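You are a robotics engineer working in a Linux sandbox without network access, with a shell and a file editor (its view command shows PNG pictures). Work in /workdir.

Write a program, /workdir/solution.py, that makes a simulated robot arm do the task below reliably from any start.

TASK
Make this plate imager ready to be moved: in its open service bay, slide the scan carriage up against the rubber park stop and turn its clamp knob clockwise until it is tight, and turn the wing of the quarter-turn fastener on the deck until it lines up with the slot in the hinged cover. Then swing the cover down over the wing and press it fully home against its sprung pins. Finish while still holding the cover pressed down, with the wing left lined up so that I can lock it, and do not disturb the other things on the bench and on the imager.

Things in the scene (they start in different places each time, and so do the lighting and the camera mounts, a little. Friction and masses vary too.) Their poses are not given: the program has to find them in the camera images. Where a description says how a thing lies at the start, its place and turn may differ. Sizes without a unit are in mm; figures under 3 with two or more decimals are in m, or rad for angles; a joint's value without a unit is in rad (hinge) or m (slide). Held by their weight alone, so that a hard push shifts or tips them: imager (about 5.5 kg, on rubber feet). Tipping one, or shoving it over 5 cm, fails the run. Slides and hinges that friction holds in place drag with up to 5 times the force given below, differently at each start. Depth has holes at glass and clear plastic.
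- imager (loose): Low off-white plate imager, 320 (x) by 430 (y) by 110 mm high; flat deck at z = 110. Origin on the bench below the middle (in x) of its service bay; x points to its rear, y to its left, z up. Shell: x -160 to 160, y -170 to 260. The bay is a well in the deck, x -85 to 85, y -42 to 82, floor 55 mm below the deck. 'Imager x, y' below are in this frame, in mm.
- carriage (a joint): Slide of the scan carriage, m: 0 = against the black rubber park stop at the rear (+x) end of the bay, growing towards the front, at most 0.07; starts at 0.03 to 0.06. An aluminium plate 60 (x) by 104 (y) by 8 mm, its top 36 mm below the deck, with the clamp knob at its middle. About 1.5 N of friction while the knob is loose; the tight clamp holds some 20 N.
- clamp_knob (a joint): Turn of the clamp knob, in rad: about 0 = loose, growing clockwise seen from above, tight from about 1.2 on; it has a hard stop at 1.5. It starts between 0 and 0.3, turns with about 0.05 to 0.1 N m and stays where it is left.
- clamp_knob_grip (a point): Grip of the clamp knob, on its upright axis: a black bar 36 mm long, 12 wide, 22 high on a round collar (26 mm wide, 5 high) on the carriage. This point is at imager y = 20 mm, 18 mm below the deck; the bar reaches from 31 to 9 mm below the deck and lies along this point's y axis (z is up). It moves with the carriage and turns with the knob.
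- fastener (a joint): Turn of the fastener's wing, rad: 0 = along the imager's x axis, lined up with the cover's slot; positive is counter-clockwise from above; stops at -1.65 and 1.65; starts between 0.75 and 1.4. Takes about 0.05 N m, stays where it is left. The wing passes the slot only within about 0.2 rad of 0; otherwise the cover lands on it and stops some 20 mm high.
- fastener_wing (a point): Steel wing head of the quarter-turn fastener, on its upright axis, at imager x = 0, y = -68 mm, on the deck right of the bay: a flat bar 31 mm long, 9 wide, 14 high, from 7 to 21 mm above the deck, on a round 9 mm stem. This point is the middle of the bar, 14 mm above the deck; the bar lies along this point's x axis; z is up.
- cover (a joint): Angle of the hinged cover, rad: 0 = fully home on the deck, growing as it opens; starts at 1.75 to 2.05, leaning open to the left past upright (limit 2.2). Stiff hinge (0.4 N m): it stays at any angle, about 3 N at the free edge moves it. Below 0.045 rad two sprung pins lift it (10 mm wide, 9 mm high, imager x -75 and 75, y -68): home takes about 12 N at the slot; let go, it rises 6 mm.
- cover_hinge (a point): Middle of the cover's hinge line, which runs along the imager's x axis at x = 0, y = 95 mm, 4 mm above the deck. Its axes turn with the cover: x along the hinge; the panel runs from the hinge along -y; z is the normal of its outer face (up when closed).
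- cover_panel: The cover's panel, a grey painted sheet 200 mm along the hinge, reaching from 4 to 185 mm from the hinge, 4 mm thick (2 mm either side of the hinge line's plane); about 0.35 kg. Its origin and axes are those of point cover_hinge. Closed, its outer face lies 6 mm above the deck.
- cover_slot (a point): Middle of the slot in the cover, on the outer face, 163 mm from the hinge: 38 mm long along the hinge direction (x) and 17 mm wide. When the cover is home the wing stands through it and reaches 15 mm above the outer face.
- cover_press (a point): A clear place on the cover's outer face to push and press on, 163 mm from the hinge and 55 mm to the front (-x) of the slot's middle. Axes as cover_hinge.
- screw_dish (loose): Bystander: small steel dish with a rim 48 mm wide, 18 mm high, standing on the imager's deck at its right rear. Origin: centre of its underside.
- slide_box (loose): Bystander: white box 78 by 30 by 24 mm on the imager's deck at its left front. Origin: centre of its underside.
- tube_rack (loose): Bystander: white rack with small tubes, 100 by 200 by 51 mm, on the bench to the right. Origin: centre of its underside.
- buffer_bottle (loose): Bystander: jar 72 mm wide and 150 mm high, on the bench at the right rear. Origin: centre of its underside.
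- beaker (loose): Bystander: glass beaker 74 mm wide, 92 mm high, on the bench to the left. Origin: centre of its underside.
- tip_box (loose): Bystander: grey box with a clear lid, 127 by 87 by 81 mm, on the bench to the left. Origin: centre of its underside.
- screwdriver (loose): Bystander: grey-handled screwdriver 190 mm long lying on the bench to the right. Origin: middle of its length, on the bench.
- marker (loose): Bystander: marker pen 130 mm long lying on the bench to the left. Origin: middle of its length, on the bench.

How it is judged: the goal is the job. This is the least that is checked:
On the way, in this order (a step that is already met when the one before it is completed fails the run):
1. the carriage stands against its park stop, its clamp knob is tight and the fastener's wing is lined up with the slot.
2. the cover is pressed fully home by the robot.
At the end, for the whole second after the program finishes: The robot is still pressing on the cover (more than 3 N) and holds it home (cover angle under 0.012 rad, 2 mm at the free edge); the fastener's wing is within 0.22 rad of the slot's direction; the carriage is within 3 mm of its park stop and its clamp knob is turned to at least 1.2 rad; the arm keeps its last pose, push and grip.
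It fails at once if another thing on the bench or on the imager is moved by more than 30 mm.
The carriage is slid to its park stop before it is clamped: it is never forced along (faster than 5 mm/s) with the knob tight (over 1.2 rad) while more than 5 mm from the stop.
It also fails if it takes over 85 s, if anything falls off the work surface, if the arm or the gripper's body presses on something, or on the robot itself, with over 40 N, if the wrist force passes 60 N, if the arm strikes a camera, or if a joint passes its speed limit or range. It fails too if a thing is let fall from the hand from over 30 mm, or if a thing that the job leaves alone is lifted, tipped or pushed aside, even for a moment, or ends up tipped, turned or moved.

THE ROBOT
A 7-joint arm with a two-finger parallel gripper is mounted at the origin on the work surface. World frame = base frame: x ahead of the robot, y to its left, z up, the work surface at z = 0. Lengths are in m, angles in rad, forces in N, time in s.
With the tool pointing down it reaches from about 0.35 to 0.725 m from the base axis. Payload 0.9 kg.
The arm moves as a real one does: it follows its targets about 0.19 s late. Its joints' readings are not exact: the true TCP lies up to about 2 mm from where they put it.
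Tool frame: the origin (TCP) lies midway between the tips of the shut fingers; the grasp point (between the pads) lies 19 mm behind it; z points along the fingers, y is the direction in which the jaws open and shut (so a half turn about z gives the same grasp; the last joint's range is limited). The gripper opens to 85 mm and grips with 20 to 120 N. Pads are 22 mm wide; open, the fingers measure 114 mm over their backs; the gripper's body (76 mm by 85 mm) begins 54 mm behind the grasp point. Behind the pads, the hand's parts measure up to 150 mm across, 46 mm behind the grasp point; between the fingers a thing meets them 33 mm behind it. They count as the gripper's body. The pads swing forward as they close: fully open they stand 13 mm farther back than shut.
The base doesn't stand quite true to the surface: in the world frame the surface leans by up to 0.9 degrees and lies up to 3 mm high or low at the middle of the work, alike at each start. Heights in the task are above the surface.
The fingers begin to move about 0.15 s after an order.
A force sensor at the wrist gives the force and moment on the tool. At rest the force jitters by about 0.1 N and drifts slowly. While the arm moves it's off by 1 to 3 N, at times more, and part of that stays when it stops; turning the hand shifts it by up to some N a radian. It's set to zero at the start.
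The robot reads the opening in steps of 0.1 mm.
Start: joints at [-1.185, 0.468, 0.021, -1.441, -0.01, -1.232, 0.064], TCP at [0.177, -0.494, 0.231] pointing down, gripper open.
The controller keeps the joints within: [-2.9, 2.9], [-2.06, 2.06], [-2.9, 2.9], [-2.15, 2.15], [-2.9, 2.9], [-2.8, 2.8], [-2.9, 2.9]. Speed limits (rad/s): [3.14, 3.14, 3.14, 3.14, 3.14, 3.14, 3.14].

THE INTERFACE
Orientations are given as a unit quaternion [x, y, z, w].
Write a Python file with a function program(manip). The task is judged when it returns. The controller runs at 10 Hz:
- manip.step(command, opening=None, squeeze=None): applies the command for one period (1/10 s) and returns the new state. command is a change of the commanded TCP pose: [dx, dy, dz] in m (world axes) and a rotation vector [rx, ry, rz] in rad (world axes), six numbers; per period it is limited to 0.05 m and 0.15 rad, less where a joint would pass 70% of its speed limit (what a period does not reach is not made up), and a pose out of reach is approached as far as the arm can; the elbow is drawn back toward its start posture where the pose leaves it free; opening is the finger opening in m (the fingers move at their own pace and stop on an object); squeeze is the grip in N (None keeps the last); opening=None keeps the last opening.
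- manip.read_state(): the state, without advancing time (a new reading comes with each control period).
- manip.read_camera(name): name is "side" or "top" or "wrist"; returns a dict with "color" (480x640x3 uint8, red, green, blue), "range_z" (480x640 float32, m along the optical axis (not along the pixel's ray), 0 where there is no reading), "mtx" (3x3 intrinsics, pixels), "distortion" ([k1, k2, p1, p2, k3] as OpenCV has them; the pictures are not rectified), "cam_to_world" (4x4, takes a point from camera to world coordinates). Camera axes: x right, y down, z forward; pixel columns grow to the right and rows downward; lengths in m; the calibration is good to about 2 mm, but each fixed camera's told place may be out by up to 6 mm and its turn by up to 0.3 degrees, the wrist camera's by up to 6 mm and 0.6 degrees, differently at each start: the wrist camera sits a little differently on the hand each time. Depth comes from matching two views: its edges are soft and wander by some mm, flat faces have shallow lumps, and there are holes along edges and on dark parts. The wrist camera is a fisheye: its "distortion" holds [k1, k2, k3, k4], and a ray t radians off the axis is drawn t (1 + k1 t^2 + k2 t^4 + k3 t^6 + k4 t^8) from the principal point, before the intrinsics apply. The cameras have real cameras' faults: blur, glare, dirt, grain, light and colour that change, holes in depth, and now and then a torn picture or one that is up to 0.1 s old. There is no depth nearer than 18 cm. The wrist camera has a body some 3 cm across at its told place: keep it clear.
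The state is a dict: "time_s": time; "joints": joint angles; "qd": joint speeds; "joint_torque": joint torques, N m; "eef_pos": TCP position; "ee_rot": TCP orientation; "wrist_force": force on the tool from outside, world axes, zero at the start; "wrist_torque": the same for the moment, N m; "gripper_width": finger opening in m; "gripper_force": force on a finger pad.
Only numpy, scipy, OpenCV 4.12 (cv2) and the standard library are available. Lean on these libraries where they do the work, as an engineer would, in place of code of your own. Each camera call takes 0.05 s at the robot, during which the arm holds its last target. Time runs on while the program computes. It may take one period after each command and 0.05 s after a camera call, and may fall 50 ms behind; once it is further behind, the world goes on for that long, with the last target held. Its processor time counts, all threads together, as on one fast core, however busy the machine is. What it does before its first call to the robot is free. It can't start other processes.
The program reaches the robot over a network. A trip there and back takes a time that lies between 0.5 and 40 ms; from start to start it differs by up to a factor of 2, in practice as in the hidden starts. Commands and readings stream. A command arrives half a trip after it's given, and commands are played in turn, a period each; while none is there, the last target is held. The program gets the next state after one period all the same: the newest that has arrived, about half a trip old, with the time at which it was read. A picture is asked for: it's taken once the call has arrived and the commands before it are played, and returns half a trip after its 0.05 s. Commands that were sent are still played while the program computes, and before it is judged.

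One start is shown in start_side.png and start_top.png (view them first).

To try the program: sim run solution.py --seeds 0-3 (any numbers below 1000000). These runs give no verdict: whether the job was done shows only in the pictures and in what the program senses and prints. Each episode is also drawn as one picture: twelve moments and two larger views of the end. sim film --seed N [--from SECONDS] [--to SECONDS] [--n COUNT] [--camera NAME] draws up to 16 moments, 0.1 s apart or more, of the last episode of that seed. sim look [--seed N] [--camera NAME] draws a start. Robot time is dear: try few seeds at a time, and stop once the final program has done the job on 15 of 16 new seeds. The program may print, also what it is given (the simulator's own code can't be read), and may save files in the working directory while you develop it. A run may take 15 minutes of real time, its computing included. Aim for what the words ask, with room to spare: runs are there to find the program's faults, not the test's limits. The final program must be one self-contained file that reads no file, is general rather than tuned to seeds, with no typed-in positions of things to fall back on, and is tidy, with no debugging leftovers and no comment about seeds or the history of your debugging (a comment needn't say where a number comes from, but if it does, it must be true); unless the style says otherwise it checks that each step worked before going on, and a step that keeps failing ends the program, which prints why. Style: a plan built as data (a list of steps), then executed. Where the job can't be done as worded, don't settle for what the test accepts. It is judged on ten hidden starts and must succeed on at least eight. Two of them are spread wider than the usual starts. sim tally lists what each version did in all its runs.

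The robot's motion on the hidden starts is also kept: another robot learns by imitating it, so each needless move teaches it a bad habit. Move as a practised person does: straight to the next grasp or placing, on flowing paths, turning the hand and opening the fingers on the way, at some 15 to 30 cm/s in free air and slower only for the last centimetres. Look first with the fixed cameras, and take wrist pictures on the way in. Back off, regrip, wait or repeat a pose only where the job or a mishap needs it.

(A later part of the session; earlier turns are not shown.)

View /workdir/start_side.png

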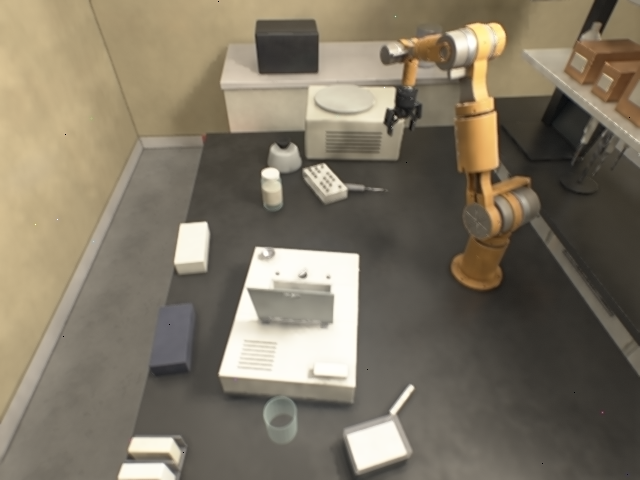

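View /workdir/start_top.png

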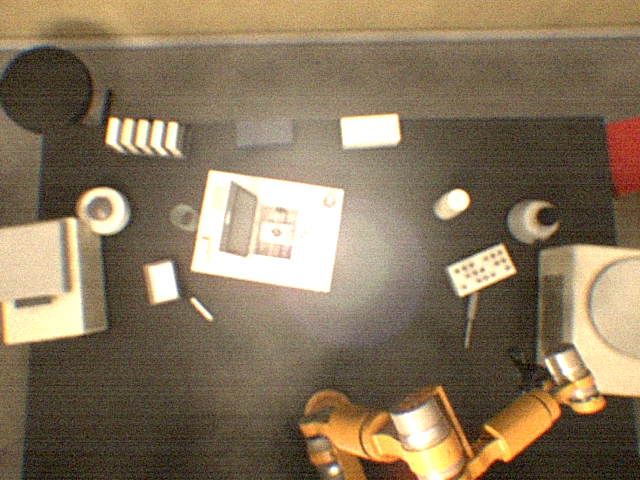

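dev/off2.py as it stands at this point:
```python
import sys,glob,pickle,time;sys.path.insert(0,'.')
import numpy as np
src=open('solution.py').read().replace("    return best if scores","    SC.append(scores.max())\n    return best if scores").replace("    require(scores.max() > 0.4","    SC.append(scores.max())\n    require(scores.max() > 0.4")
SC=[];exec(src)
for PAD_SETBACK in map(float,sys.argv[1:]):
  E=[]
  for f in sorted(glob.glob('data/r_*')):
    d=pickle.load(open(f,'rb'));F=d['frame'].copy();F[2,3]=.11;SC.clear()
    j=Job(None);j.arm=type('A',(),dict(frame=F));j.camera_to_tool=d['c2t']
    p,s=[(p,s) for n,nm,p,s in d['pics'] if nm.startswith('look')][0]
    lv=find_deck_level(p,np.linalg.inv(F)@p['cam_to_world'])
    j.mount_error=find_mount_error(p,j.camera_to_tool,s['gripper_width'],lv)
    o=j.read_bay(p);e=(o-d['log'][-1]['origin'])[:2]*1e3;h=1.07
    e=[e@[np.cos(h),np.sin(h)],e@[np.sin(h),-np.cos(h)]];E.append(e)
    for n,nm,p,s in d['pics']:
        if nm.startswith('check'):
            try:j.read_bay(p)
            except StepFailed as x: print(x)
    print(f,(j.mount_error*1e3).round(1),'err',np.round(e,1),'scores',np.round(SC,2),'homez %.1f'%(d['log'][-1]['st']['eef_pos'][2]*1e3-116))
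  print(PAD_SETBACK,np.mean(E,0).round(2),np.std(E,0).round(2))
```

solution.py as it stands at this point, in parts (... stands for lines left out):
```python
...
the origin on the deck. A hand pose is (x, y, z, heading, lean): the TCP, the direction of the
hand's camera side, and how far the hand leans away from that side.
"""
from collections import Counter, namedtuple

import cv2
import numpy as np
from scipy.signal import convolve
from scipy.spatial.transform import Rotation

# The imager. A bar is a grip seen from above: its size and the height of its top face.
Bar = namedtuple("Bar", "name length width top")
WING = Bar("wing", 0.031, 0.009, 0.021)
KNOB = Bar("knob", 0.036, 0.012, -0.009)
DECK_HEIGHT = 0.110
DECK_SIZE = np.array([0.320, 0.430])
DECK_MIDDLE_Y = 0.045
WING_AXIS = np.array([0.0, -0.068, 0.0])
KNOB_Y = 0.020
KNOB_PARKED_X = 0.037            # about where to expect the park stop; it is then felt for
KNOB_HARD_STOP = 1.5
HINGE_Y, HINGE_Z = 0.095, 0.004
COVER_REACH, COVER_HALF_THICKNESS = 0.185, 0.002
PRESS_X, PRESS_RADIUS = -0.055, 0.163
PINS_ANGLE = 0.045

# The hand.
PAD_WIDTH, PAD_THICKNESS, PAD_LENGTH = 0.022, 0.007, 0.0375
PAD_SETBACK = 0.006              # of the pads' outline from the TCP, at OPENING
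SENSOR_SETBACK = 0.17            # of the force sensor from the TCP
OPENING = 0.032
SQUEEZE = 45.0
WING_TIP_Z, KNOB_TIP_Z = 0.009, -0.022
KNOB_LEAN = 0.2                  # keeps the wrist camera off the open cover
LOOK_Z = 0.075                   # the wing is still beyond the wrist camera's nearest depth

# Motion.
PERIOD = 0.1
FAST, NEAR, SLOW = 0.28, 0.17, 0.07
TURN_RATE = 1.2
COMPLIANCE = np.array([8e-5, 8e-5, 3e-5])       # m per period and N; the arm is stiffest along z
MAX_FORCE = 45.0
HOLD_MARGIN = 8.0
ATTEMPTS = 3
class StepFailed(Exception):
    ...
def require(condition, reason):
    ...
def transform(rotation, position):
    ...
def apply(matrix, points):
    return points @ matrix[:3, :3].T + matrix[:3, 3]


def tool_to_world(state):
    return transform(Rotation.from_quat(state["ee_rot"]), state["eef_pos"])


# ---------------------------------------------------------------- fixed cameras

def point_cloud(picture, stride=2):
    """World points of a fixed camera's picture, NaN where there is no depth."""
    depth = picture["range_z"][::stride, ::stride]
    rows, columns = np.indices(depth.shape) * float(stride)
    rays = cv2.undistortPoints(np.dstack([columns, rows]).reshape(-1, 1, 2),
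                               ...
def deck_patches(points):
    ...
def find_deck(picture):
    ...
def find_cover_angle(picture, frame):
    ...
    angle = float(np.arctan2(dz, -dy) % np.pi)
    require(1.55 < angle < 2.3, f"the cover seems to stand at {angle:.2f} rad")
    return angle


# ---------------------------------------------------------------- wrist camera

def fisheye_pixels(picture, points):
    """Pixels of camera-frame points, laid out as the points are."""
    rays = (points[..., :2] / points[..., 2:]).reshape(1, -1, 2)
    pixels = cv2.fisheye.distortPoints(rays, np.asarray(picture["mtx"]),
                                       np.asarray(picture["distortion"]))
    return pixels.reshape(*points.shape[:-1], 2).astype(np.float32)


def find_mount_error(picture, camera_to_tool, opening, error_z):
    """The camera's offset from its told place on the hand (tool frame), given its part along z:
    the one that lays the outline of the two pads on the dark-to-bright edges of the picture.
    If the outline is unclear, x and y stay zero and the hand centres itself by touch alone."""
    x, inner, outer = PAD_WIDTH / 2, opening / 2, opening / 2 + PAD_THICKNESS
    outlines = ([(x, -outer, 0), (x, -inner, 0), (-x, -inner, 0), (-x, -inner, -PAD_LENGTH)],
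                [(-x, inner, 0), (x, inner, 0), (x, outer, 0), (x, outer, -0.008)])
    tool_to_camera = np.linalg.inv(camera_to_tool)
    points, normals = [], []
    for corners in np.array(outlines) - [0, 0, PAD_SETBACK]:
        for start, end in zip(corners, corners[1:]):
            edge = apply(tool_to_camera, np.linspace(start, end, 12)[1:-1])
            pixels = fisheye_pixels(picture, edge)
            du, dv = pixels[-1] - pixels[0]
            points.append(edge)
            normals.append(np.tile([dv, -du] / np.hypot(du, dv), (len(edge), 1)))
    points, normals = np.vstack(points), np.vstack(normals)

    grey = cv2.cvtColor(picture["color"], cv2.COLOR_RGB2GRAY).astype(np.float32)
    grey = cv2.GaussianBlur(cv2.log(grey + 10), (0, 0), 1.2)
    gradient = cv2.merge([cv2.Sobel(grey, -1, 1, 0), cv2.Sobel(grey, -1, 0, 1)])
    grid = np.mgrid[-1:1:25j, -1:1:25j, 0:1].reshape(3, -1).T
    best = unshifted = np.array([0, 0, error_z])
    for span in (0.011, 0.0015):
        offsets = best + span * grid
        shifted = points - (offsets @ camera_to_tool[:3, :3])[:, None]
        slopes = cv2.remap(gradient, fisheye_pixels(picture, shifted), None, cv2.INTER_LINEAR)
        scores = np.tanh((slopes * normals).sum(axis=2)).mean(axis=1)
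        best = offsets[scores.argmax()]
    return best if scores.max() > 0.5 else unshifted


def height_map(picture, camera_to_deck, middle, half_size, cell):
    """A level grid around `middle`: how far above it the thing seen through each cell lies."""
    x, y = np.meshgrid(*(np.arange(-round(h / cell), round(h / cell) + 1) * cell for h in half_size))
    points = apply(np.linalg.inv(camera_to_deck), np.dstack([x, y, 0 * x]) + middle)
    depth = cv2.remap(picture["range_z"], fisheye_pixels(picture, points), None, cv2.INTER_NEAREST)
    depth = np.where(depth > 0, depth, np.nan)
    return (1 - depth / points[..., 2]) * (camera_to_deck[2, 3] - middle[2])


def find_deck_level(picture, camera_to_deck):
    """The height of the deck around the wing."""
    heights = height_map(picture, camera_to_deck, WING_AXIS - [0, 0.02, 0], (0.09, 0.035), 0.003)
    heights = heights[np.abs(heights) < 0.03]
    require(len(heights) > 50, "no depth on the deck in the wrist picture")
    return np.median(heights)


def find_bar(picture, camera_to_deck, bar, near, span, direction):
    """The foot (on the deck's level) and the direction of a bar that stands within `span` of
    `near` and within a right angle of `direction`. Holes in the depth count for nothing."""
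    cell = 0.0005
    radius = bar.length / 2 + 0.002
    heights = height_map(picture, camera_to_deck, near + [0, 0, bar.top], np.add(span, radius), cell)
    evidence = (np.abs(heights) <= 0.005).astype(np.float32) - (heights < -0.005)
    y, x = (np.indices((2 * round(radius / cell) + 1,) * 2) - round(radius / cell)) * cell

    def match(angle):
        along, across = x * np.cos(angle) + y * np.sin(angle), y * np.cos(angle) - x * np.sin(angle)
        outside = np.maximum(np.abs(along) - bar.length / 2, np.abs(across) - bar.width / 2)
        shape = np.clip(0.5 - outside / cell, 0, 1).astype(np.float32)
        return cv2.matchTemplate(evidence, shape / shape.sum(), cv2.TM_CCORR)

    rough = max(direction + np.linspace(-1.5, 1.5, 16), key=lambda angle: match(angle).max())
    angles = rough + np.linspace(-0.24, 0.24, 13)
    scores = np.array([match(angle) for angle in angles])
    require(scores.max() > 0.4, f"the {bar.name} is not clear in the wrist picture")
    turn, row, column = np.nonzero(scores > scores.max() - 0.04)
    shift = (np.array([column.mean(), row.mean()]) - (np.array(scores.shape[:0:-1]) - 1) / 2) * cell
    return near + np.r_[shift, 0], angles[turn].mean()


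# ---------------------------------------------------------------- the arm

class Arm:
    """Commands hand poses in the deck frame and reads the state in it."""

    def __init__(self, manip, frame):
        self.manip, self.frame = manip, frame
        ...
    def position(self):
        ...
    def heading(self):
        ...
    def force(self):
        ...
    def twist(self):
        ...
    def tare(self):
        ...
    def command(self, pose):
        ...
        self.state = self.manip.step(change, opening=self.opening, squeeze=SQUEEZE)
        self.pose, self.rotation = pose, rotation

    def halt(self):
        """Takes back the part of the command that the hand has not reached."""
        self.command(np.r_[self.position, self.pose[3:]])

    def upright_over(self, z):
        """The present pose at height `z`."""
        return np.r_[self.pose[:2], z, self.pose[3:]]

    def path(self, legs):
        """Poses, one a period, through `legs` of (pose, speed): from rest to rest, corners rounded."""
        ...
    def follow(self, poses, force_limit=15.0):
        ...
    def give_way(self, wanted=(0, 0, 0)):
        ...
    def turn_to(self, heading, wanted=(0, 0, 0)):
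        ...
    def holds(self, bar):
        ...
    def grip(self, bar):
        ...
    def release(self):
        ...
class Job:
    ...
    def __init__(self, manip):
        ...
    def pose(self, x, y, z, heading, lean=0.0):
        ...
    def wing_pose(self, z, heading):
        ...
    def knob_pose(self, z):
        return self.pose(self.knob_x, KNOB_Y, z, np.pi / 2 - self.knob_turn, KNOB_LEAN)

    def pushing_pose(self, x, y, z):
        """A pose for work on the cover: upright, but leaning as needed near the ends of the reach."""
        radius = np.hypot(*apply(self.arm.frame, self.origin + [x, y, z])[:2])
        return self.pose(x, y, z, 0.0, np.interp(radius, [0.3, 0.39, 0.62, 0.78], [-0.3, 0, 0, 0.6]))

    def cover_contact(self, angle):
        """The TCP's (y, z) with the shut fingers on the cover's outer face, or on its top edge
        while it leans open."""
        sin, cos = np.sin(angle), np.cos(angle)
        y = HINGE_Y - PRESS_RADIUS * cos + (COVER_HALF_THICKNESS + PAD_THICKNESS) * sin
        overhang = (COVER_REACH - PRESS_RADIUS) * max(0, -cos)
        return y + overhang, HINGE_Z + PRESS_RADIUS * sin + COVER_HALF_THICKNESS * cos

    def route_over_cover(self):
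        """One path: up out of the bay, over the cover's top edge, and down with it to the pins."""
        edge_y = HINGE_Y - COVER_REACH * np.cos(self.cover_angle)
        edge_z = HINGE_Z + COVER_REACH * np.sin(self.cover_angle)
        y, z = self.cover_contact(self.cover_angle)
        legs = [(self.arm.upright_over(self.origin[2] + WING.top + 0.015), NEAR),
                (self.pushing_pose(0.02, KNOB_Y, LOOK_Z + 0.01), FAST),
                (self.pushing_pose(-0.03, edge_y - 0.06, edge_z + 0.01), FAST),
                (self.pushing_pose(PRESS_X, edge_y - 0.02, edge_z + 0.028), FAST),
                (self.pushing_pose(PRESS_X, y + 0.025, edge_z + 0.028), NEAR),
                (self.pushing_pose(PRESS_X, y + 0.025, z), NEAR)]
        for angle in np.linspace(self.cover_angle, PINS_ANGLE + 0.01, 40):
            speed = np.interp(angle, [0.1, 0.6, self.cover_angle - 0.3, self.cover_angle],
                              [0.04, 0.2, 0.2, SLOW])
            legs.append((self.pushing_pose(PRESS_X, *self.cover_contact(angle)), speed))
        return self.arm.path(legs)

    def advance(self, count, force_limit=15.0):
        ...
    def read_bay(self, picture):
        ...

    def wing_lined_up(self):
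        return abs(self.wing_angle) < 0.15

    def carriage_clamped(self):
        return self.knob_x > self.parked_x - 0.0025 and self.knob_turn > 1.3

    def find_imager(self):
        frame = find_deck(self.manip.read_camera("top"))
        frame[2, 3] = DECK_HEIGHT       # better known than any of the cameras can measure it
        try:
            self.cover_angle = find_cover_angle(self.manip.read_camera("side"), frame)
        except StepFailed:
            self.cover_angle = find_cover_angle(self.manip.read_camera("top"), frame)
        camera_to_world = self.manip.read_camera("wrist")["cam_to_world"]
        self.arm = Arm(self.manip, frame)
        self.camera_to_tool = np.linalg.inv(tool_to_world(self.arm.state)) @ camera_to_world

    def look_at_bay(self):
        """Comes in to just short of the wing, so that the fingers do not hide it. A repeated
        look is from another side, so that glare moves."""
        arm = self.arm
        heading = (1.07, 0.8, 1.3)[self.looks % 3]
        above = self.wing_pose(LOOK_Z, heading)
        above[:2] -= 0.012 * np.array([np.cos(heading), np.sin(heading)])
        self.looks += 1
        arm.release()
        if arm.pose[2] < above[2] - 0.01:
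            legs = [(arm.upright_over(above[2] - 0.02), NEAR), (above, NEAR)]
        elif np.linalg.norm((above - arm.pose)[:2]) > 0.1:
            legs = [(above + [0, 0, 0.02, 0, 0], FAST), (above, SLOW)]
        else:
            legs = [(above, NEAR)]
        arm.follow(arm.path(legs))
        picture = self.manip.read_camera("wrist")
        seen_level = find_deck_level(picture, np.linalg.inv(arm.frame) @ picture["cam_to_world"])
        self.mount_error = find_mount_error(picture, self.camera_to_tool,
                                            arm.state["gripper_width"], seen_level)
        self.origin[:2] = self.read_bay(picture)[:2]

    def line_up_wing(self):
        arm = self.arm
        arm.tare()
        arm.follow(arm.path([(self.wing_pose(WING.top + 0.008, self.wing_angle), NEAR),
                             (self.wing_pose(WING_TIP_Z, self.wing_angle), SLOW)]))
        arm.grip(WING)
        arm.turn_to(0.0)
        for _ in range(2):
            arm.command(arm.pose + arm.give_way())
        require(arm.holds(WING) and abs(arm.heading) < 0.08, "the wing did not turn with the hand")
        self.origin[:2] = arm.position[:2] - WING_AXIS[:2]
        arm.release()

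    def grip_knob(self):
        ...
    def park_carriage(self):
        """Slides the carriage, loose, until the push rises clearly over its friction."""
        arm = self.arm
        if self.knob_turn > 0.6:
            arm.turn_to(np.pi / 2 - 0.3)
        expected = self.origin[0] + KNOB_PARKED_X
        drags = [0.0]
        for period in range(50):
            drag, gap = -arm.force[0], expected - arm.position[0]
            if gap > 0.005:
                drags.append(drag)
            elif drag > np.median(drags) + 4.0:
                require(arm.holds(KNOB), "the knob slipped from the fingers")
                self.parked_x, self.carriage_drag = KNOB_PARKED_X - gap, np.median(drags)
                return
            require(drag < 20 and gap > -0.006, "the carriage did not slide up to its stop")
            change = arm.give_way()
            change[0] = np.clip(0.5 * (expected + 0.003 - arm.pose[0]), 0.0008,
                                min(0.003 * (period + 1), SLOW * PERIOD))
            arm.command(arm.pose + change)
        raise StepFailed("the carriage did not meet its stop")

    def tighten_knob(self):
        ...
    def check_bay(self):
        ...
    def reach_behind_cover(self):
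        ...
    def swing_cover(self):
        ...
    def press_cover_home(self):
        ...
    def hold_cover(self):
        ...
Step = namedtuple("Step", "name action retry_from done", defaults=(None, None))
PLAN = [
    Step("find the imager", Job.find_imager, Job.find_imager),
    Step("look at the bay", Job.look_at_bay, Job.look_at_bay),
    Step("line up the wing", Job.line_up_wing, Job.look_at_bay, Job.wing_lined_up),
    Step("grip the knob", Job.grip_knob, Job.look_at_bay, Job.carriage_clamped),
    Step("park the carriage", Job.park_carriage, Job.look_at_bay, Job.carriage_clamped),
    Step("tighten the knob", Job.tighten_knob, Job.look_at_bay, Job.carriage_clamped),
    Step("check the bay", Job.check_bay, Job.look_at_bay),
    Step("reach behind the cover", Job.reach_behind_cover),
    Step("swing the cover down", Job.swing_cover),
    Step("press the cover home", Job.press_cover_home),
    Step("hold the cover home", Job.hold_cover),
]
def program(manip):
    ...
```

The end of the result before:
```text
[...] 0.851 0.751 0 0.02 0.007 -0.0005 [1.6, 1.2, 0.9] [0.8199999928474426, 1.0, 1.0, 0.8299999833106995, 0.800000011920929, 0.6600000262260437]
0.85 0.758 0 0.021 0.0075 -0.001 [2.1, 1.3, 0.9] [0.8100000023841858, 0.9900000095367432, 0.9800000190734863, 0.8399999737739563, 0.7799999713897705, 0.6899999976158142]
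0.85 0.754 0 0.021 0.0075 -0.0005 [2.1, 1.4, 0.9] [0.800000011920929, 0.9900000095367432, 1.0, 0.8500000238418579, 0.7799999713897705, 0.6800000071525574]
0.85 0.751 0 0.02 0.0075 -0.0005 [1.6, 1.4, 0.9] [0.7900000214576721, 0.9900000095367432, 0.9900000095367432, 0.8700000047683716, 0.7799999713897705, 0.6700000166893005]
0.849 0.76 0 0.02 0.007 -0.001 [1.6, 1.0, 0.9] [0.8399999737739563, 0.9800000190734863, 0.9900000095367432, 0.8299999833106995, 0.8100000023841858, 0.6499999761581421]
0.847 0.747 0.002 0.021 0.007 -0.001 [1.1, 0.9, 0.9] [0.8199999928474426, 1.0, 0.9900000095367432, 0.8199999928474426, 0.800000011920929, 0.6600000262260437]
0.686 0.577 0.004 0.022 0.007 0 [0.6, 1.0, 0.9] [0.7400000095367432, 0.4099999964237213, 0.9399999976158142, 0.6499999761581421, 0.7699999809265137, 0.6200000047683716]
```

```bash
cd /workdir; python3 - <<'E'
s=open('solution.py').read()
def rep(a,b):
    global s
    assert s.count(a)==1,a
    s=s.replace(a,b)
rep('''PAD_WIDTH, PAD_THICKNESS, PAD_LENGTH = 0.022, 0.007, 0.0375
PAD_SETBACK = 0.006              # of the pads' outline from the TCP, at OPENING
''','''PAD_WIDTH, PAD_THICKNESS, PAD_LENGTH = 0.020, 0.007, 0.0375     # as the wrist camera sees them
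PAD_SETBACK, PAD_INSET = 0.003, 0.0005           # from the TCP and from the opening, at OPENING
''')
rep("    x, inner, outer = PAD_WIDTH / 2, opening / 2, opening / 2 + PAD_THICKNESS\n","    x, inner = PAD_WIDTH / 2, opening / 2 - PAD_INSET\n    outer = inner + PAD_THICKNESS\n")
rep("KNOB_PARKED_X = 0.037 ","KNOB_PARKED_X = 0.038 ")
rep("self.parked_x - 0.0025","self.parked_x - 0.003")
rep("WING_TIP_Z, KNOB_TIP_Z = 0.009, -0.022","WING_TIP_Z, KNOB_TIP_Z = 0.009, -0.021")
rep("        self.origin[:2] = arm.position[:2] - WING_AXIS[:2]\n","""        # The grip tells the wing's place exactly across the bar, but only roughly along it.
        shift = (arm.position - WING_AXIS - self.origin)[:2]
        self.origin[:2] += shift - [np.clip(shift[0], -0.002, 0.002), 0]
""")
rep("(expected + 0.003 - arm.pose[0])","(expected + 0.002 - arm.pose[0])")
rep("gap > 0.005:","gap > 0.006:")
open('solution.py','w').write(s)
E
python3 dev/off2.py .003; sim run dev/run.py --seeds 7-10 | grep -v -e 'find the' -e 'reach b' -e drawn -e printed
```

```text
data/r_46_-14.pkl [3.5 0.2 0.5] err [0.5 0.5] scores [0.92 0.87 0.82 0.94 0.73] homez 2.0
data/r_52_2.pkl [-4.7 -0.4 -1.7] err [1.4 0.4] scores [0.93 0.86 0.78 0.8  0.73] homez 1.3
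data/r_53_-2.pkl [ 2.4 -0.8  3.6] err [-1.  -2.6] scores [0.78 0.85 0.69] homez 1.0
data/r_54_-7.pkl [-1.6  1.3 -3.5] err [-0.5 -1. ] scores [0.81 0.9  0.84 0.9  0.73] homez 1.6
data/r_57_12.pkl [ 0.1 -0.8  3.9] err [-0.3 -2.8] scores [0.85 0.9  0.83 0.94 0.72] homez 0.6
data/r_59_2.pkl [-0.7  1.   2.6] err [-0.2 -1.1] scores [0.93 0.86 0.85 0.94 0.86] homez 1.1
data/r_62_6.pkl [2.  5.2 0.7] err [ 0.6 -0.6] scores [0.75 0.87 0.83 0.91 0.72] homez 0.7
0.003 [ 0.07 -1.04] [0.76 1.2 ]
seed 7: ran (23.78 s, 0.07 s of it while the program computed)
  peaks (forces smoothed over 0.04 s; joint_speed as a share of its limit): {'wrist_N': 30.85, 'joint_speed': 0.34}
      3.1 look at the bay          o [-3.8, 3.4, 0.0] wing 1.326 knob -7.9 0.025 | pos [-3.8, -82.4, 82.0] 1.065 f [-0.8 -0.5  0.2]
      6.4 line up the wing         o [-3.8, 3.3, 0.0] wing 1.326 knob -7.9 0.025 | pos [0.3, -66.7, 8.9] 0.0 f [-0.2  1.  -0.4]
      9.0 grip the knob            o [-3.8, 3.3, 0.0] wing 1.326 knob -7.9 0.025 | pos [-8.1, 20.0, -20.0] 1.546 f [ 1.  -0.3  6.9]
     10.9 park the carriage        o [-3.8, 3.3, 0.0] wing 1.326 knob -7.9 0.025 | pos [38.8, 19.5, -20.2] 1.544 f [-12.7  -0.7   6.2]
     13.3 tighten the knob         o [-3.8, 3.3, 0.0] wing 1.326 knob -7.9 0.025 | pos [43.0, 19.8, -19.9] 0.018 f [-0.5  0.3 -0.8]
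     14.1 check the bay            o [-3.8, 3.3, 0.0] wing 0.002 knob 37.9 1.511 | pos [35.8, 20.9, 44.8] 0.011 f [ 1.   0.5 -1. ]
     18.3 swing the cover down     o [-3.8, 3.3, 0.0] wing 0.002 knob 37.9 1.511 | pos [-54.4, -65.5, 19.4] 0.001 f [0.9 5.1 3.5]
     19.9 press the cover home     o [-3.8, 3.3, 0.0] wing 0.002 knob 37.9 1.511 | pos [-54.5, -67.3, 7.4] 0.001 f [-4.   8.3 21.6]
     21.0 hold the cover home      o [-3.8, 3.3, 0.0] wing 0.002 knob 37.9 1.511 | pos [-54.5, -67.4, 7.4] 0.001 f [-5.   8.6 22. ]
    The carriage is parked and clamped, the wing is lined up and the cover is held home.
    after F [22.2 21.9 21.7 21.6 21.6 21.4 21.4 21.4] z [7.4 7.4] homeF 14.791230425200618 drag 7.150353240115424
    tag 57_-2 yaw 0.13 cover 1.9281920194625854 mount [-0.000125    0.002875    0.00188686]
seed 8: ran (23.4 s, 0.07 s of it while the program computed)
  peaks (forces smoothed over 0.04 s; joint_speed as a share of its limit): {'wrist_N': 29.11, 'joint_speed': 0.36}
      3.7 look at the bay          o [3.2, 2.2, 0.0] wing 1.001 knob -17.0 0.084 | pos [-11.4, -82.3, 82.4] 1.066 f [1.9 1.5 0.2]
      6.7 line up the wing         o [3.2, 1.9, 0.0] wing 1.001 knob -17.0 0.084 | pos [-1.0, -67.8, 9.2] -0.001 f [-0.7 -1.5 -0.6]
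      9.3 grip the knob            o [3.2, 1.9, 0.0] wing 1.001 knob -17.0 0.084 | pos [-18.2, 19.8, -20.2] 1.486 f [-4.3 -1.4 11.6]
     11.1 park the carriage        o [3.2, 1.9, 0.0] wing 1.001 knob -17.0 0.084 | pos [37.4, 19.8, -20.3] 1.487 f [-12.7  -2.    5.7]
     13.4 tighten the knob         o [3.2, 1.9, 0.0] wing 1.001 knob -17.0 0.084 | pos [41.1, 18.5, -18.6] 0.021 f [-1.4 -1.9  0.8]
     14.2 check the bay            o [3.2, 1.9, 0.0] wing -0.029 knob 37.7 1.498 | pos [35.5, 19.6, 46.1] 0.009 f [-2.9 -0.6 -0.3]
     18.3 swing the cover down     o [3.2, 1.9, 0.0] wing -0.029 knob 37.7 1.498 | pos [-54.7, -65.0, 20.3] 0.0 f [-0.4  3.   3.6]
     20.1 press the cover home     o [3.2, 1.9, 0.0] wing -0.029 knob 37.7 1.498 | pos [-54.8, -68.3, 6.1] 0.0 f [-7.6  1.8 21.5]
     20.6 hold the cover home      o [3.2, 1.9, 0.0] wing -0.029 knob 37.7 1.498 | pos [-54.8, -68.3, 6.0] 0.0 f [-8.5  1.8 25.9]
    The carriage is parked and clamped, the wing is lined up and the cover is held home.
    after F [26.5 27.6 28.  26.6 26.5 26.5 26.2 25.8] z [6. 6.] homeF 15.850655780831518 drag 8.243878342134295
    tag 60_21 yaw 0.01 cover 1.8739959001541138 mount [0.00129167 0.00341667 0.00086959]
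seed 9: ran (22.17 s)
  peaks (forces smoothed over 0.04 s; joint_speed as a share of its limit): {'wrist_N': 25.99, 'joint_speed': 0.33}
      3.1 look at the bay          o [-7.6, 4.5, 0.0] wing 1.315 knob -13.0 0.293 | pos [0.7, -81.9, 83.5] 1.063 f [-0.7  0.3 -0.1]
      6.3 line up the wing         o [-7.6, 3.7, 0.0] wing 1.315 knob -13.0 0.293 | pos [0.2, -66.6, 9.5] 0.0 f [ 0.2  0.5 -0.3]
      8.7 grip the knob            o [-7.6, 3.7, 0.0] wing 1.315 knob -13.0 0.293 | pos [-13.3, 20.0, -20.0] 1.278 f [-0.2  0.2 10. ]
     10.0 park the carriage        o [-7.6, 3.7, 0.0] wing 1.315 knob -13.0 0.293 | pos [37.8, 20.0, -20.0] 1.278 f [-7.4 -0.6  1.5]
     12.2 tighten the knob         o [-7.6, 3.7, 0.0] wing 1.315 knob -13.0 0.293 | pos [39.0, 19.9, -18.9] 0.002 f [ 0.8  0.  -0.1]
     13.0 check the bay            o [-7.6, 3.7, 0.0] wing -0.018 knob 36.9 1.5 | pos [32.1, 21.1, 44.7] 0.0 f [-0.1 -0.3  0.2]
     17.2 swing the cover down     o [-7.6, 3.7, 0.0] wing -0.018 knob 36.9 1.5 | pos [-55.2, -66.9, 19.4] -0.0 f [-0.7  2.   1.6]
     18.9 press the cover home     o [-7.6, 3.7, 0.0] wing -0.018 knob 36.9 1.5 | pos [-55.0, -67.5, 9.3] -0.0 f [-6.9  6.4 18.2]
     19.3 hold the cover home      o [-7.6, 3.7, 0.0] wing -0.018 knob 36.9 1.5 | pos [-55.0, -67.5, 9.3] -0.001 f [-7.2  6.4 20.6]
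    The carriage is parked and clamped, the wing is lined up and the cover is held home.
    after F [20.7 21.  21.5 21.9 22.2 22.5 22.8 23. ] z [9.3 9.2] homeF 13.168470597283179 drag 3.3302553874797116
    tag 67_-14 yaw 0.34 cover 2.0078492164611816 mount [-0.00129167 -0.00145833  0.00352293]
seed 10: ran (23.35 s, 0.07 s of it while the program computed)
  peaks (forces smoothed over 0.04 s; joint_speed as a share of its limit): {'wrist_N': 28.09, 'joint_speed': 0.36}
      2.9 look at the bay          o [0.4, -0.8, 0.0] wing 1.186 knob -6.6 0.068 | pos [-7.9, -78.3, 82.0] 1.066 f [ 0.1 -0.2 -0.3]
      6.0 line up the wing         o [0.4, -0.8, 0.0] wing 1.186 knob -6.6 0.068 | pos [-0.1, -67.2, 9.0] 0.0 f [-0.  -0.2 -0.2]
      8.6 grip the knob            o [0.4, -0.8, 0.0] wing 1.186 knob -6.6 0.068 | pos [-6.9, 19.9, -20.1] 1.504 f [ 1.  -1.4  6.6]
     10.2 park the carriage        o [0.4, -0.8, 0.0] wing 1.186 knob -6.6 0.068 | pos [38.8, 19.5, -20.2] 1.503 f [-10.1  -1.6   6. ]
     12.7 tighten the knob         o [0.4, -0.8, 0.0] wing 1.186 knob -6.6 0.068 | pos [43.3, 18.9, -19.0] 0.004 f [-0.3 -1.6 -0.5]
     13.4 check the bay            o [0.4, -0.8, 0.0] wing 0.017 knob 38.2 1.533 | pos [35.5, 20.6, 46.2] 0.0 f [-0.3 -1.6  0. ]
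     17.6 swing the cover down     o [0.4, -0.8, 0.0] wing 0.017 knob 38.2 1.533 | pos [-55.2, -67.5, 19.0] -0.002 f [-0.4 -1.7  1.7]
     19.2 press the cover home     o [0.4, -0.8, 0.0] wing 0.017 knob 38.2 1.533 | pos [-55.1, -68.1, 7.7] 0.0 f [-7.  -1.3 21. ]
     20.5 hold the cover home      o [0.4, -0.8, 0.0] wing 0.017 knob 38.2 1.533 | pos [-55.1, -68.1, 7.7] 0.0 f [-7.6 -1.4 20.8]
    The carriage is parked and clamped, the wing is lined up and the cover is held home.
    after F [20.4 20.4 20.2 19.9 20.  19.9 19.9 19.6] z [7.7 7.7] homeF 12.927719816982616 drag 5.911455722480587
    tag 58_-7 yaw -0.16 cover 1.99064040184021 mount [ 0.003125    0.00520833 -0.00206201]
4 run
```

```bash
cd /workdir; cat > dev/reach.py <<'E'
import sys,itertools;sys.path.insert(0,'.')
from solution import *
class M:
    def read_state(s): return dict(eef_pos=np.array([.177,-.494,.231]),ee_rot=[.8177,-.5757,0,0],wrist_force=np.zeros(3),wrist_torque=np.zeros(3))
def dist(F,P):
    R=Rotation.from_matrix(F[:3,:3])*Rotation.from_euler('ZYX',np.c_[P[:,3],-P[:,4],0*P[:,0]+np.pi])
    return np.linalg.norm(apply(F,P[:,:3])+R.apply([0,0,-.3024])-[0,0,.2548],axis=1)
for x,y,yaw in itertools.product((.42,.46,.62,.68,.73),(-.22,0,.26),(-.75,0,.75)):
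    F=transform(Rotation.from_euler('z',yaw),[x,y,.11]);j=Job(M());j.arm=a=Arm(M(),F);j.cover_angle=2.05;j.knob_x=.04
    d1=dist(F,a.path([(j.wing_pose(.095,1.07),FAST),(j.wing_pose(.009,1.07),FAST)]))
    K=[]
    for j.knob_x in(-.022,.04):
        for j.knob_turn in(0,.7,1.5):K+=[j.knob_pose(-.02),j.knob_pose(.03)]
    d2=dist(F,np.array(K));a.pose=K[-2];r=j.route_over_cover();d3=dist(F,r)
    al=np.r_[d1,d2,d3]
    if al.max()>.765 or al.min()<.395: print(x,y,yaw,'r %.2f'%np.hypot(x,y),*['%.3f-%.3f'%(d.min(),d.max()) for d in(d1,d2,d3)],(r[d3.argmax()]).round(2))
E
python3 dev/reach.py
```

View /workdir/pics/film_20_9.png

```text
0.42 0 -0.75 r 0.42 0.412-0.591 0.382-0.463 0.414-0.652 [-0.06  0.21  0.19 -0.    0.  ]
0.42 0 0 r 0.42 0.457-0.591 0.363-0.496 0.423-0.544 [-0.06  0.21  0.19 -0.    0.  ]
0.42 0 0.75 r 0.42 0.494-0.592 0.376-0.510 0.417-0.500 [-0.03  0.12  0.17 -0.   -0.22]
0.46 0.26 -0.75 r 0.53 0.419-0.590 0.501-0.568 0.481-0.781 [-0.06  0.21  0.18 -0.    0.39]
0.62 0.26 -0.75 r 0.67 0.478-0.650 0.639-0.703 0.614-0.873 [-0.06  0.21  0.18 -0.    0.6 ]
0.68 -0.22 0 r 0.71 0.593-0.770 0.646-0.787 0.641-0.712 [-0.05  0.18  0.2  -0.    0.03]
0.68 -0.22 0.75 r 0.71 0.593-0.806 0.677-0.790 0.596-0.723 [-0.06 -0.06  0.05 -0.    0.46]
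0.68 0 -0.75 r 0.68 0.548-0.673 0.632-0.708 0.619-0.781 [-0.06  0.21  0.18 -0.    0.6 ]
0.68 0.26 -0.75 r 0.73 0.496-0.703 0.692-0.756 0.656-0.915 [-0.06  0.21  0.18  0.    0.6 ]
0.68 0.26 0 r 0.73 0.512-0.740 0.672-0.774 0.640-0.732 [0.04 0.02 0.01 0.07 0.2 ]
0.68 0.26 0.75 r 0.73 0.519-0.787 0.660-0.801 0.643-0.721 [0.04 0.02 0.01 0.07 0.2 ]
0.73 -0.22 -0.75 r 0.76 0.592-0.767 0.709-0.803 0.640-0.769 [-0.06  0.21  0.18 -0.    0.6 ]
0.73 -0.22 0 r 0.76 0.594-0.815 0.692-0.833 0.637-0.755 [0.04 0.02 0.01 0.07 0.2 ]
0.73 -0.22 0.75 r 0.76 0.594-0.850 0.722-0.837 0.638-0.756 [0.04 0.02 0.02 0.07 0.21]
0.73 0 -0.75 r 0.73 0.558-0.720 0.681-0.756 0.647-0.823 [-0.06  0.21  0.18  0.    0.6 ]
0.73 0 0 r 0.73 0.569-0.765 0.661-0.792 0.635-0.727 [0.04 0.02 0.01 0.07 0.2 ]
0.73 0 0.75 r 0.73 0.572-0.808 0.674-0.807 0.640-0.722 [0.04 0.02 0.01 0.07 0.2 ]
0.73 0.26 -0.75 r 0.77 0.509-0.748 0.737-0.801 0.679-0.952 [-0.06  0.21  0.18 -0.    0.6 ]
0.73 0.26 0 r 0.77 0.523-0.786 0.716-0.821 0.635-0.778 [0.04 0.02 0.01 0.07 0.2 ]
0.73 0.26 0.75 r 0.77 0.530-0.833 0.706-0.847 0.646-0.767 [0.04 0.02 0.01 0.07 0.2 ]
```

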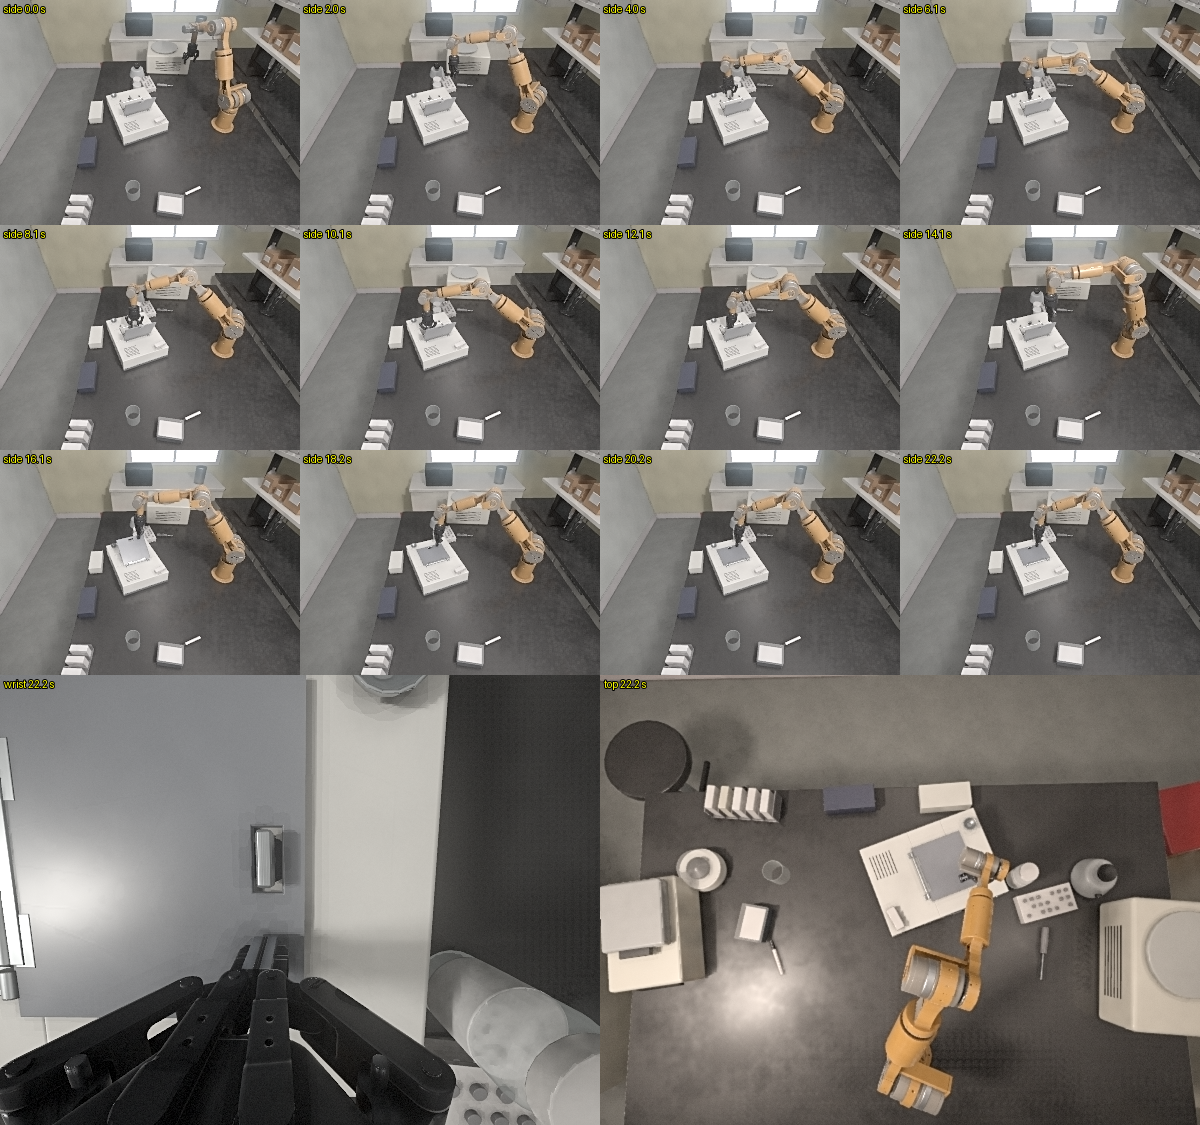

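```bash
cd /workdir; cp solution.py dev/v1.py; python3 - <<'E'
s=open('solution.py').read()
def rep(a,b):
    global s
    assert s.count(a)==1,a
    s=s.replace(a,b)
a=s.index('# ---------------------------------------------------------------- fixed cameras');b=s.index('def find_mount_error')
s=s[:a]+'''# ---------------------------------------------------------------- pictures

def project(picture, points):
    """Pixels of camera-frame points, laid out as the points are."""
    matrix, distortion = np.asarray(picture["mtx"]), np.asarray(picture["distortion"])
    if len(distortion) == 4:
        rays = (points[..., :2] / points[..., 2:]).reshape(1, -1, 2)
        pixels = cv2.fisheye.distortPoints(rays, matrix, distortion)
    else:
        pixels = cv2.projectPoints(points.reshape(-1, 3), np.zeros(3), np.zeros(3), matrix, distortion)[0]
    return pixels.reshape(*points.shape[:-1], 2).astype(np.float32)


def centred_grid(half_size, cell):
    return np.meshgrid(*(np.arange(-round(half / cell), round(half / cell) + 1) * cell
                         for half in half_size))


def height_map(picture, camera, middle, half_size, cell):
    """A level grid around `middle`: how far above it the thing seen through each cell lies, NaN
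    where there is no depth. `camera` is the camera's pose in the frame of `middle`."""
    x, y = centred_grid(half_size, cell)
    points = apply(np.linalg.inv(camera), np.dstack([x, y, 0 * x]) + middle)
    depth = cv2.remap(picture["range_z"], project(picture, points), None, cv2.INTER_NEAREST)
    depth = np.where(depth > 0, depth, np.nan)
    return (1 - depth / points[..., 2]) * (camera[2, 3] - middle[2])


def face_evidence(heights, tolerance):
    """1 where a face lies at the grid's level, -1 where the view goes on below it, else 0."""
    return (np.abs(heights) <= tolerance).astype(np.float32) - (heights < -tolerance)


def rectangle(x, y, size, cell):
    """1 inside a rectangle around the origin and 0 outside, with an edge one cell wide."""
    return np.clip(0.5 - np.maximum(np.abs(x) - size[0] / 2, np.abs(y) - size[1] / 2) / cell, 0, 1)


def fit_shape(evidence, cell, shape, radius, angles, slack):
    """Slides and turns the weights `shape(x, y)` over `evidence`. Gives the shift from its middle
    and the angle, as means of the fits within `slack` of the best, and the best score (up to 1)."""
    x, y = centred_grid((radius, radius), cell)
    scores = []
    for cos, sin in zip(np.cos(angles), np.sin(angles)):
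        weights = shape(x * cos + y * sin, y * cos - x * sin).astype(np.float32)
        scores.append(cv2.matchTemplate(evidence, weights / np.abs(weights).sum(), cv2.TM_CCORR))
    scores = np.array(scores)
    merit = np.maximum(scores - scores.max() + slack, 0)
    turn, row, column = center_of_mass(merit)
    shift = (np.array([column, row]) - (np.array(scores.shape[:0:-1]) - 1) / 2) * cell
    return np.r_[shift, 0], np.interp(turn, np.arange(len(angles)), angles), scores.max()


def find_deck(picture):
    """The deck frame, from the deck's outline and its bay in a fixed camera's depth."""
    middle, yaw = np.r_[WORK_MIDDLE, DECK_HEIGHT], 0.0
    radius = 0.3
    for span, cell, turns in ((0.35, 0.01, np.linspace(-1.5, 1.5, 51)),
                              (0.02, 0.004, np.linspace(-0.06, 0.06, 13))):
        def deck(x, y):
            face = (rectangle(x, y, DECK_SIZE, cell)
                    - rectangle(x, y - BAY_MIDDLE_Y + DECK_MIDDLE_Y, BAY_SIZE, cell))
            return 2 * face - rectangle(x, y, DECK_SIZE + 0.04, cell)

        heights = height_map(picture, np.asarray(picture["cam_to_world"]), middle,
                             (radius + span,) * 2, cell)
        shift, yaw, score = fit_shape(face_evidence(heights, 0.028), cell, deck, radius, yaw + turns, 0.02)
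        middle = middle + shift
    require(score > 0.5, "no deck with an open bay in the picture")
    turn = Rotation.from_euler("z", yaw)
    return transform(turn, middle - turn.apply([0, DECK_MIDDLE_Y, 0]))


def find_cover_angle(picture, frame):
    """The slope of the open cover's panel in a fixed camera's depth."""
    rows, columns = 2 * np.array(np.nonzero(picture["range_z"][::2, ::2]))
    rays = cv2.undistortPoints(np.c_[columns, rows][:, None].astype(float),
                               np.asarray(picture["mtx"]), np.asarray(picture["distortion"]))[:, 0]
    points = np.c_[rays, np.ones(len(rays))] * picture["range_z"][rows, columns, None]
    x, y, z = apply(np.linalg.inv(frame) @ picture["cam_to_world"], points).T
    panel = (np.abs(x) < 0.08) & (np.abs(y - HINGE_Y - 0.04) < 0.08) & (z > 0.045) & (z < 0.15)
    require(panel.sum() > 40, "the open cover is not in the picture")
    dy, dz = cv2.fitLine(np.c_[y, z][panel].astype(np.float32), cv2.DIST_L1, 0, 1e-4, 1e-3)[:2, 0]
    angle = float(np.arctan2(dz, -dy) % np.pi)
    require(1.55 < angle < 2.3, f"the cover seems to stand at {angle:.2f} rad")
    return angle


'''+s[b:]
s=s.replace('fisheye_pixels','project')
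a=s.index('def height_map(picture, camera_to_deck');b=s.index('def find_deck_level')
s=s[:a]+s[b:]
a=s.index('    cell = 0.0005\n');b=s.index('# ---------------------------------------------------------------- the arm')
s=s[:a]+'''    cell = 0.0005
    radius = bar.length / 2 + 0.002
    heights = height_map(picture, camera_to_deck, near + [0, 0, bar.top], np.add(span, radius), cell)
    evidence = face_evidence(heights, 0.005)
    for turns in (np.linspace(-1.5, 1.5, 16), np.linspace(-0.24, 0.24, 13)):
        shift, direction, score = fit_shape(
            evidence, cell, lambda x, y: rectangle(x, y, (bar.length, bar.width), cell),
            radius, direction + turns, 0.05)
    require(score > 0.4, f"the {bar.name} is not clear in the wrist picture")
    return near + shift, direction


'''+s[b:]
rep("from scipy.signal","from scipy.ndimage import center_of_mass\nfrom scipy.signal")
rep("DECK_MIDDLE_Y = 0.045\n","DECK_MIDDLE_Y = 0.045\nBAY_SIZE, BAY_MIDDLE_Y = (0.170, 0.124), 0.020\n")
rep("KNOB_LEAN = 0.2                  # keeps the wrist camera off the open cover\n","")
rep("# Motion.\n","""# The arm.
WORK_MIDDLE = (0.55, 0.0)        # of the bench within reach, all of which is searched
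SHOULDER = np.array([0.0, 0.0, 0.255])
WRIST_SETBACK = 0.302            # of the wrist's centre from the TCP
EASY_REACH = (0.40, 0.73)        # from shoulder to wrist, well clear of the elbow's limits

# Motion.
""")
rep("""        return self.pose(self.knob_x, KNOB_Y, z, np.pi / 2 - self.knob_turn, KNOB_LEAN)
""",'''        """The steeper the cover stands, the more the hand leans to keep its camera off it."""
        lean = np.interp(self.cover_angle, [1.75, 2.0], [0.18, 0.0])
        return self.pose(self.knob_x, KNOB_Y, z, np.pi / 2 - self.knob_turn, lean)
''')
a=s.index('        """A pose for work on the cover');b=s.index('    def cover_contact')
s=s[:a]+'''        """A pose for work on the cover, with the least lean that keeps the wrist in easy reach."""
        leans = np.linspace(-0.3, 0.75, 106)
        wrists = self.origin + [x, y, z] + WRIST_SETBACK * np.c_[-np.sin(leans), 0 * leans, np.cos(leans)]
        reaches = np.linalg.norm(apply(self.arm.frame, wrists) - SHOULDER, axis=1)
        strain = np.abs(reaches - np.clip(reaches, *EASY_REACH))
        return self.pose(x, y, z, 0.0, leans[np.argmin(100 * strain + np.abs(leans))])

'''+s[b:]
a=s.index('        frame = find_deck(self.manip');b=s.index('        camera_to_world = self')
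s=s[:a]+'''        frame = self.first_seen(find_deck, ("top", "side"))
        self.cover_angle = self.first_seen(lambda picture: find_cover_angle(picture, frame), ("side", "top"))
'''+s[b:]
rep("    def find_imager(self):\n",'''    def first_seen(self, find, cameras):
        """What `find` makes of the first camera's picture, or else of the second's."""
        try:
            return find(self.manip.read_camera(cameras[0]))
        except StepFailed:
            return find(self.manip.read_camera(cameras[1]))

    def find_imager(self):
''')
rep('''    def upright_over(self, z):''','''    def catch_up(self):
        """If the hand has fallen short of its pose, as it may at the end of its reach, lets it
        come to rest and goes on from where it is."""
        if np.linalg.norm(self.position[:2] - self.pose[:2]) > 0.006:
            for _ in range(4):
                self.command(self.pose)
            self.pose[:3] = self.position
            self.rotation = Rotation.from_quat(self.state["ee_rot"])

    def upright_over(self, z):''')
s=s.replace("upright_over","at_height")
rep("        arm.follow(arm.path(legs))\n","        arm.follow(arm.path(legs))\n        arm.catch_up()\n")
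open('solution.py','w').write(s)
E
cat > dev/off4.py <<'E'
import sys,glob,pickle,time;sys.path.insert(0,'.');sys.path.insert(0,'dev')
import numpy as np,v1
src=open('solution.py').read().replace("    require(score >","    SC.append(score)\n    require(score >")
SC=[];exec(src)
y=lambda F:np.arctan2(F[1,0],F[0,0])
for f in sorted(glob.glob('data/r_*')):
    d=pickle.load(open(f,'rb'));SC.clear();P={n:p for n,nm,p,s in d['pics'][:2]}
    t=time.time();F=find_deck(P['top']);t=time.time()-t
    try:G=find_deck(P['side'])
    except StepFailed: G=np.eye(4)
    O=d['frame'];true=apply(O,d['log'][-1]['origin'])
    j=Job(None);j.arm=type('A',(),dict(frame=F));j.camera_to_tool=d['c2t'];out=[]
    for n,nm,p,s in d['pics'][3:]:
        if nm.startswith('look'):
            j.mount_error=find_mount_error(p,j.camera_to_tool,s['gripper_width'],find_deck_level(p,np.linalg.inv(F)@p['cam_to_world']))
        t2=time.time();o=j.read_bay(p);t2=time.time()-t2
        out+=[np.round([j.wing_angle,j.knob_x*1e3,j.knob_turn],2)]
    print(f[7:-4],'top',((F[:2,3]-true[:2])*1e3).round(1),'%.3f'%(y(F)-y(O)),'side',((G[:2,3]-true[:2])*1e3).round(1),'%.3f'%(y(G)-y(O)),np.round(SC,2),'%.2f %.3f'%(t,t2),'cov %.2f'%find_cover_angle(P['side'],F),*out)
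E
python3 dev/off4.py; python3 dev/reach.py
```

```text
46_-14 top [2.7 0.7] 0.003 side [ 4.4 14.5] 0.002 [0.85 0.63 0.87 0.82 0.93 0.73] 0.05 0.025 cov 1.77 [ 0.85 -8.78  0.21] [3.000e-02 3.822e+01 1.550e+00]
52_2 top [-2.7 -0.7] -0.000 side [-1.3  8.6] -0.003 [0.8  0.57 0.85 0.79 0.81 0.73] 0.04 0.024 cov 1.77 [1.01 6.49 0.11] [1.000e-02 3.747e+01 1.510e+00]
53_-2 top [-0.7  2.4] 0.007 side [-3.7 16.6] 0.012 [0.76 0.72 0.85 0.69 0.84 0.83] 0.04 0.025 cov 1.97 [  1.13 -16.68   0.25] [ 0.06 36.7   1.48]
54_-7 top [-6.2  5.1] -0.000 side [-3.8  8.3] 0.001 [0.82 0.71 0.9  0.84 0.9  0.73] 0.04 0.026 cov 1.79 [ 1.24 -9.89  0.11] [3.000e-02 3.806e+01 1.480e+00]
57_-2 top [-0.5 -0.5] -0.010 side [-0.5 13.6] -0.011 [0.8  0.7  0.91 0.86 0.79 0.8 ] 0.04 0.024 cov 1.93 [ 1.34 -8.72  0.01] [2.000e-02 3.697e+01 1.490e+00]
57_12 top [-6.3 -3.1] -0.005 side [-4.4 15.6] -0.005 [0.78 0.74 0.89 0.83 0.94 0.74] 0.04 0.023 cov 2.00 [ 1.29 -5.2   0.09] [ 0.05 37.97  1.5 ]
58_-7 top [-2.3  2.2] -0.006 side [ 0.6 25.7] 0.000 [0.78 0.71 0.78 0.86 0.91 0.86] 0.04 0.025 cov 1.99 [ 1.19 -7.1   0.06] [3.000e-02 3.774e+01 1.540e+00]
59_2 top [-2.5 -4.3] -0.005 side [-1.6 -6. ] -0.011 [0.83 0.67 0.85 0.84 0.94 0.86] 0.04 0.026 cov 1.81 [1.02 5.42 0.1 ] [2.000e-02 3.737e+01 1.510e+00]
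60_21 top [-4.  -6.2] -0.007 side [-5.   0.7] -0.001 [0.74 0.79 0.85 0.81 0.7  0.78] 0.04 0.025 cov 1.87 [  1.   -17.51   0.08] [-2.000e-02  3.726e+01  1.480e+00]
62_6 top [-10.9   6.7] 0.000 side [-1.7  4.6] 0.003 [0.79 0.69 0.88 0.83 0.92 0.72] 0.04 0.026 cov 1.77 [  1.29 -14.9    0.08] [ 0.   37.23  1.5 ]
67_-14 top [2.8 2.2] -0.001 side [-0.6 23.9] 0.001 [0.73 0.74 0.86 0.82 0.89 0.82] 0.04 0.025 cov 2.00 [  1.31 -13.1    0.29] [-2.000e-02  3.695e+01  1.500e+00]
0.46 0.26 -0.75 r 0.53 0.419-0.590 0.559-0.591 0.481-0.766 [-0.06  0.21  0.19  0.    0.74]
0.62 0.26 -0.75 r 0.67 0.478-0.650 0.696-0.732 0.614-0.863 [-0.06  0.21  0.18 -0.    0.75]
0.68 -0.22 -0.75 r 0.71 0.590-0.723 0.717-0.782 0.660-0.777 [0.04 0.02 0.01 0.07 0.  ]
0.68 -0.22 0 r 0.71 0.593-0.770 0.701-0.770 0.696-0.765 [0.04 0.02 0.02 0.07 0.01]
0.68 -0.22 0.75 r 0.71 0.593-0.806 0.700-0.742 0.596-0.739 [0.04 0.02 0.02 0.07 0.01]
0.68 0.26 -0.75 r 0.73 0.496-0.703 0.750-0.787 0.666-0.904 [-0.06  0.21  0.18  0.    0.75]
0.68 0.26 0 r 0.73 0.512-0.740 0.728-0.795 0.676-0.790 [0.04 0.02 0.01 0.07 0.  ]
0.68 0.26 0.75 r 0.73 0.519-0.787 0.714-0.781 0.695-0.776 [0.04 0.02 0.01 0.07 0.  ]
0.73 -0.22 -0.75 r 0.76 0.592-0.767 0.765-0.829 0.706-0.823 [0.04 0.02 0.01 0.07 0.  ]
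0.73 -0.22 0 r 0.76 0.594-0.815 0.748-0.817 0.726-0.812 [0.04 0.02 0.01 0.07 0.  ]
0.73 -0.22 0.75 r 0.76 0.594-0.850 0.747-0.789 0.638-0.785 [0.04 0.02 0.02 0.07 0.02]
0.73 0 -0.75 r 0.73 0.558-0.720 0.741-0.795 0.667-0.801 [-0.06  0.21  0.18 -0.    0.75]
0.73 0 0 r 0.73 0.569-0.765 0.722-0.793 0.700-0.787 [0.04 0.02 0.01 0.07 0.  ]
0.73 0 0.75 r 0.73 0.572-0.808 0.714-0.770 0.640-0.765 [0.04 0.02 0.02 0.07 0.01]
0.73 0.26 -0.75 r 0.77 0.509-0.748 0.795-0.833 0.711-0.940 [-0.05  0.21  0.18 -0.    0.75]
0.73 0.26 0 r 0.77 0.523-0.786 0.774-0.841 0.723-0.835 [0.04 0.02 0.01 0.07 0.  ]
0.73 0.26 0.75 r 0.77 0.530-0.833 0.759-0.826 0.725-0.821 [0.04 0.02 0.01 0.07 0.  ]
```

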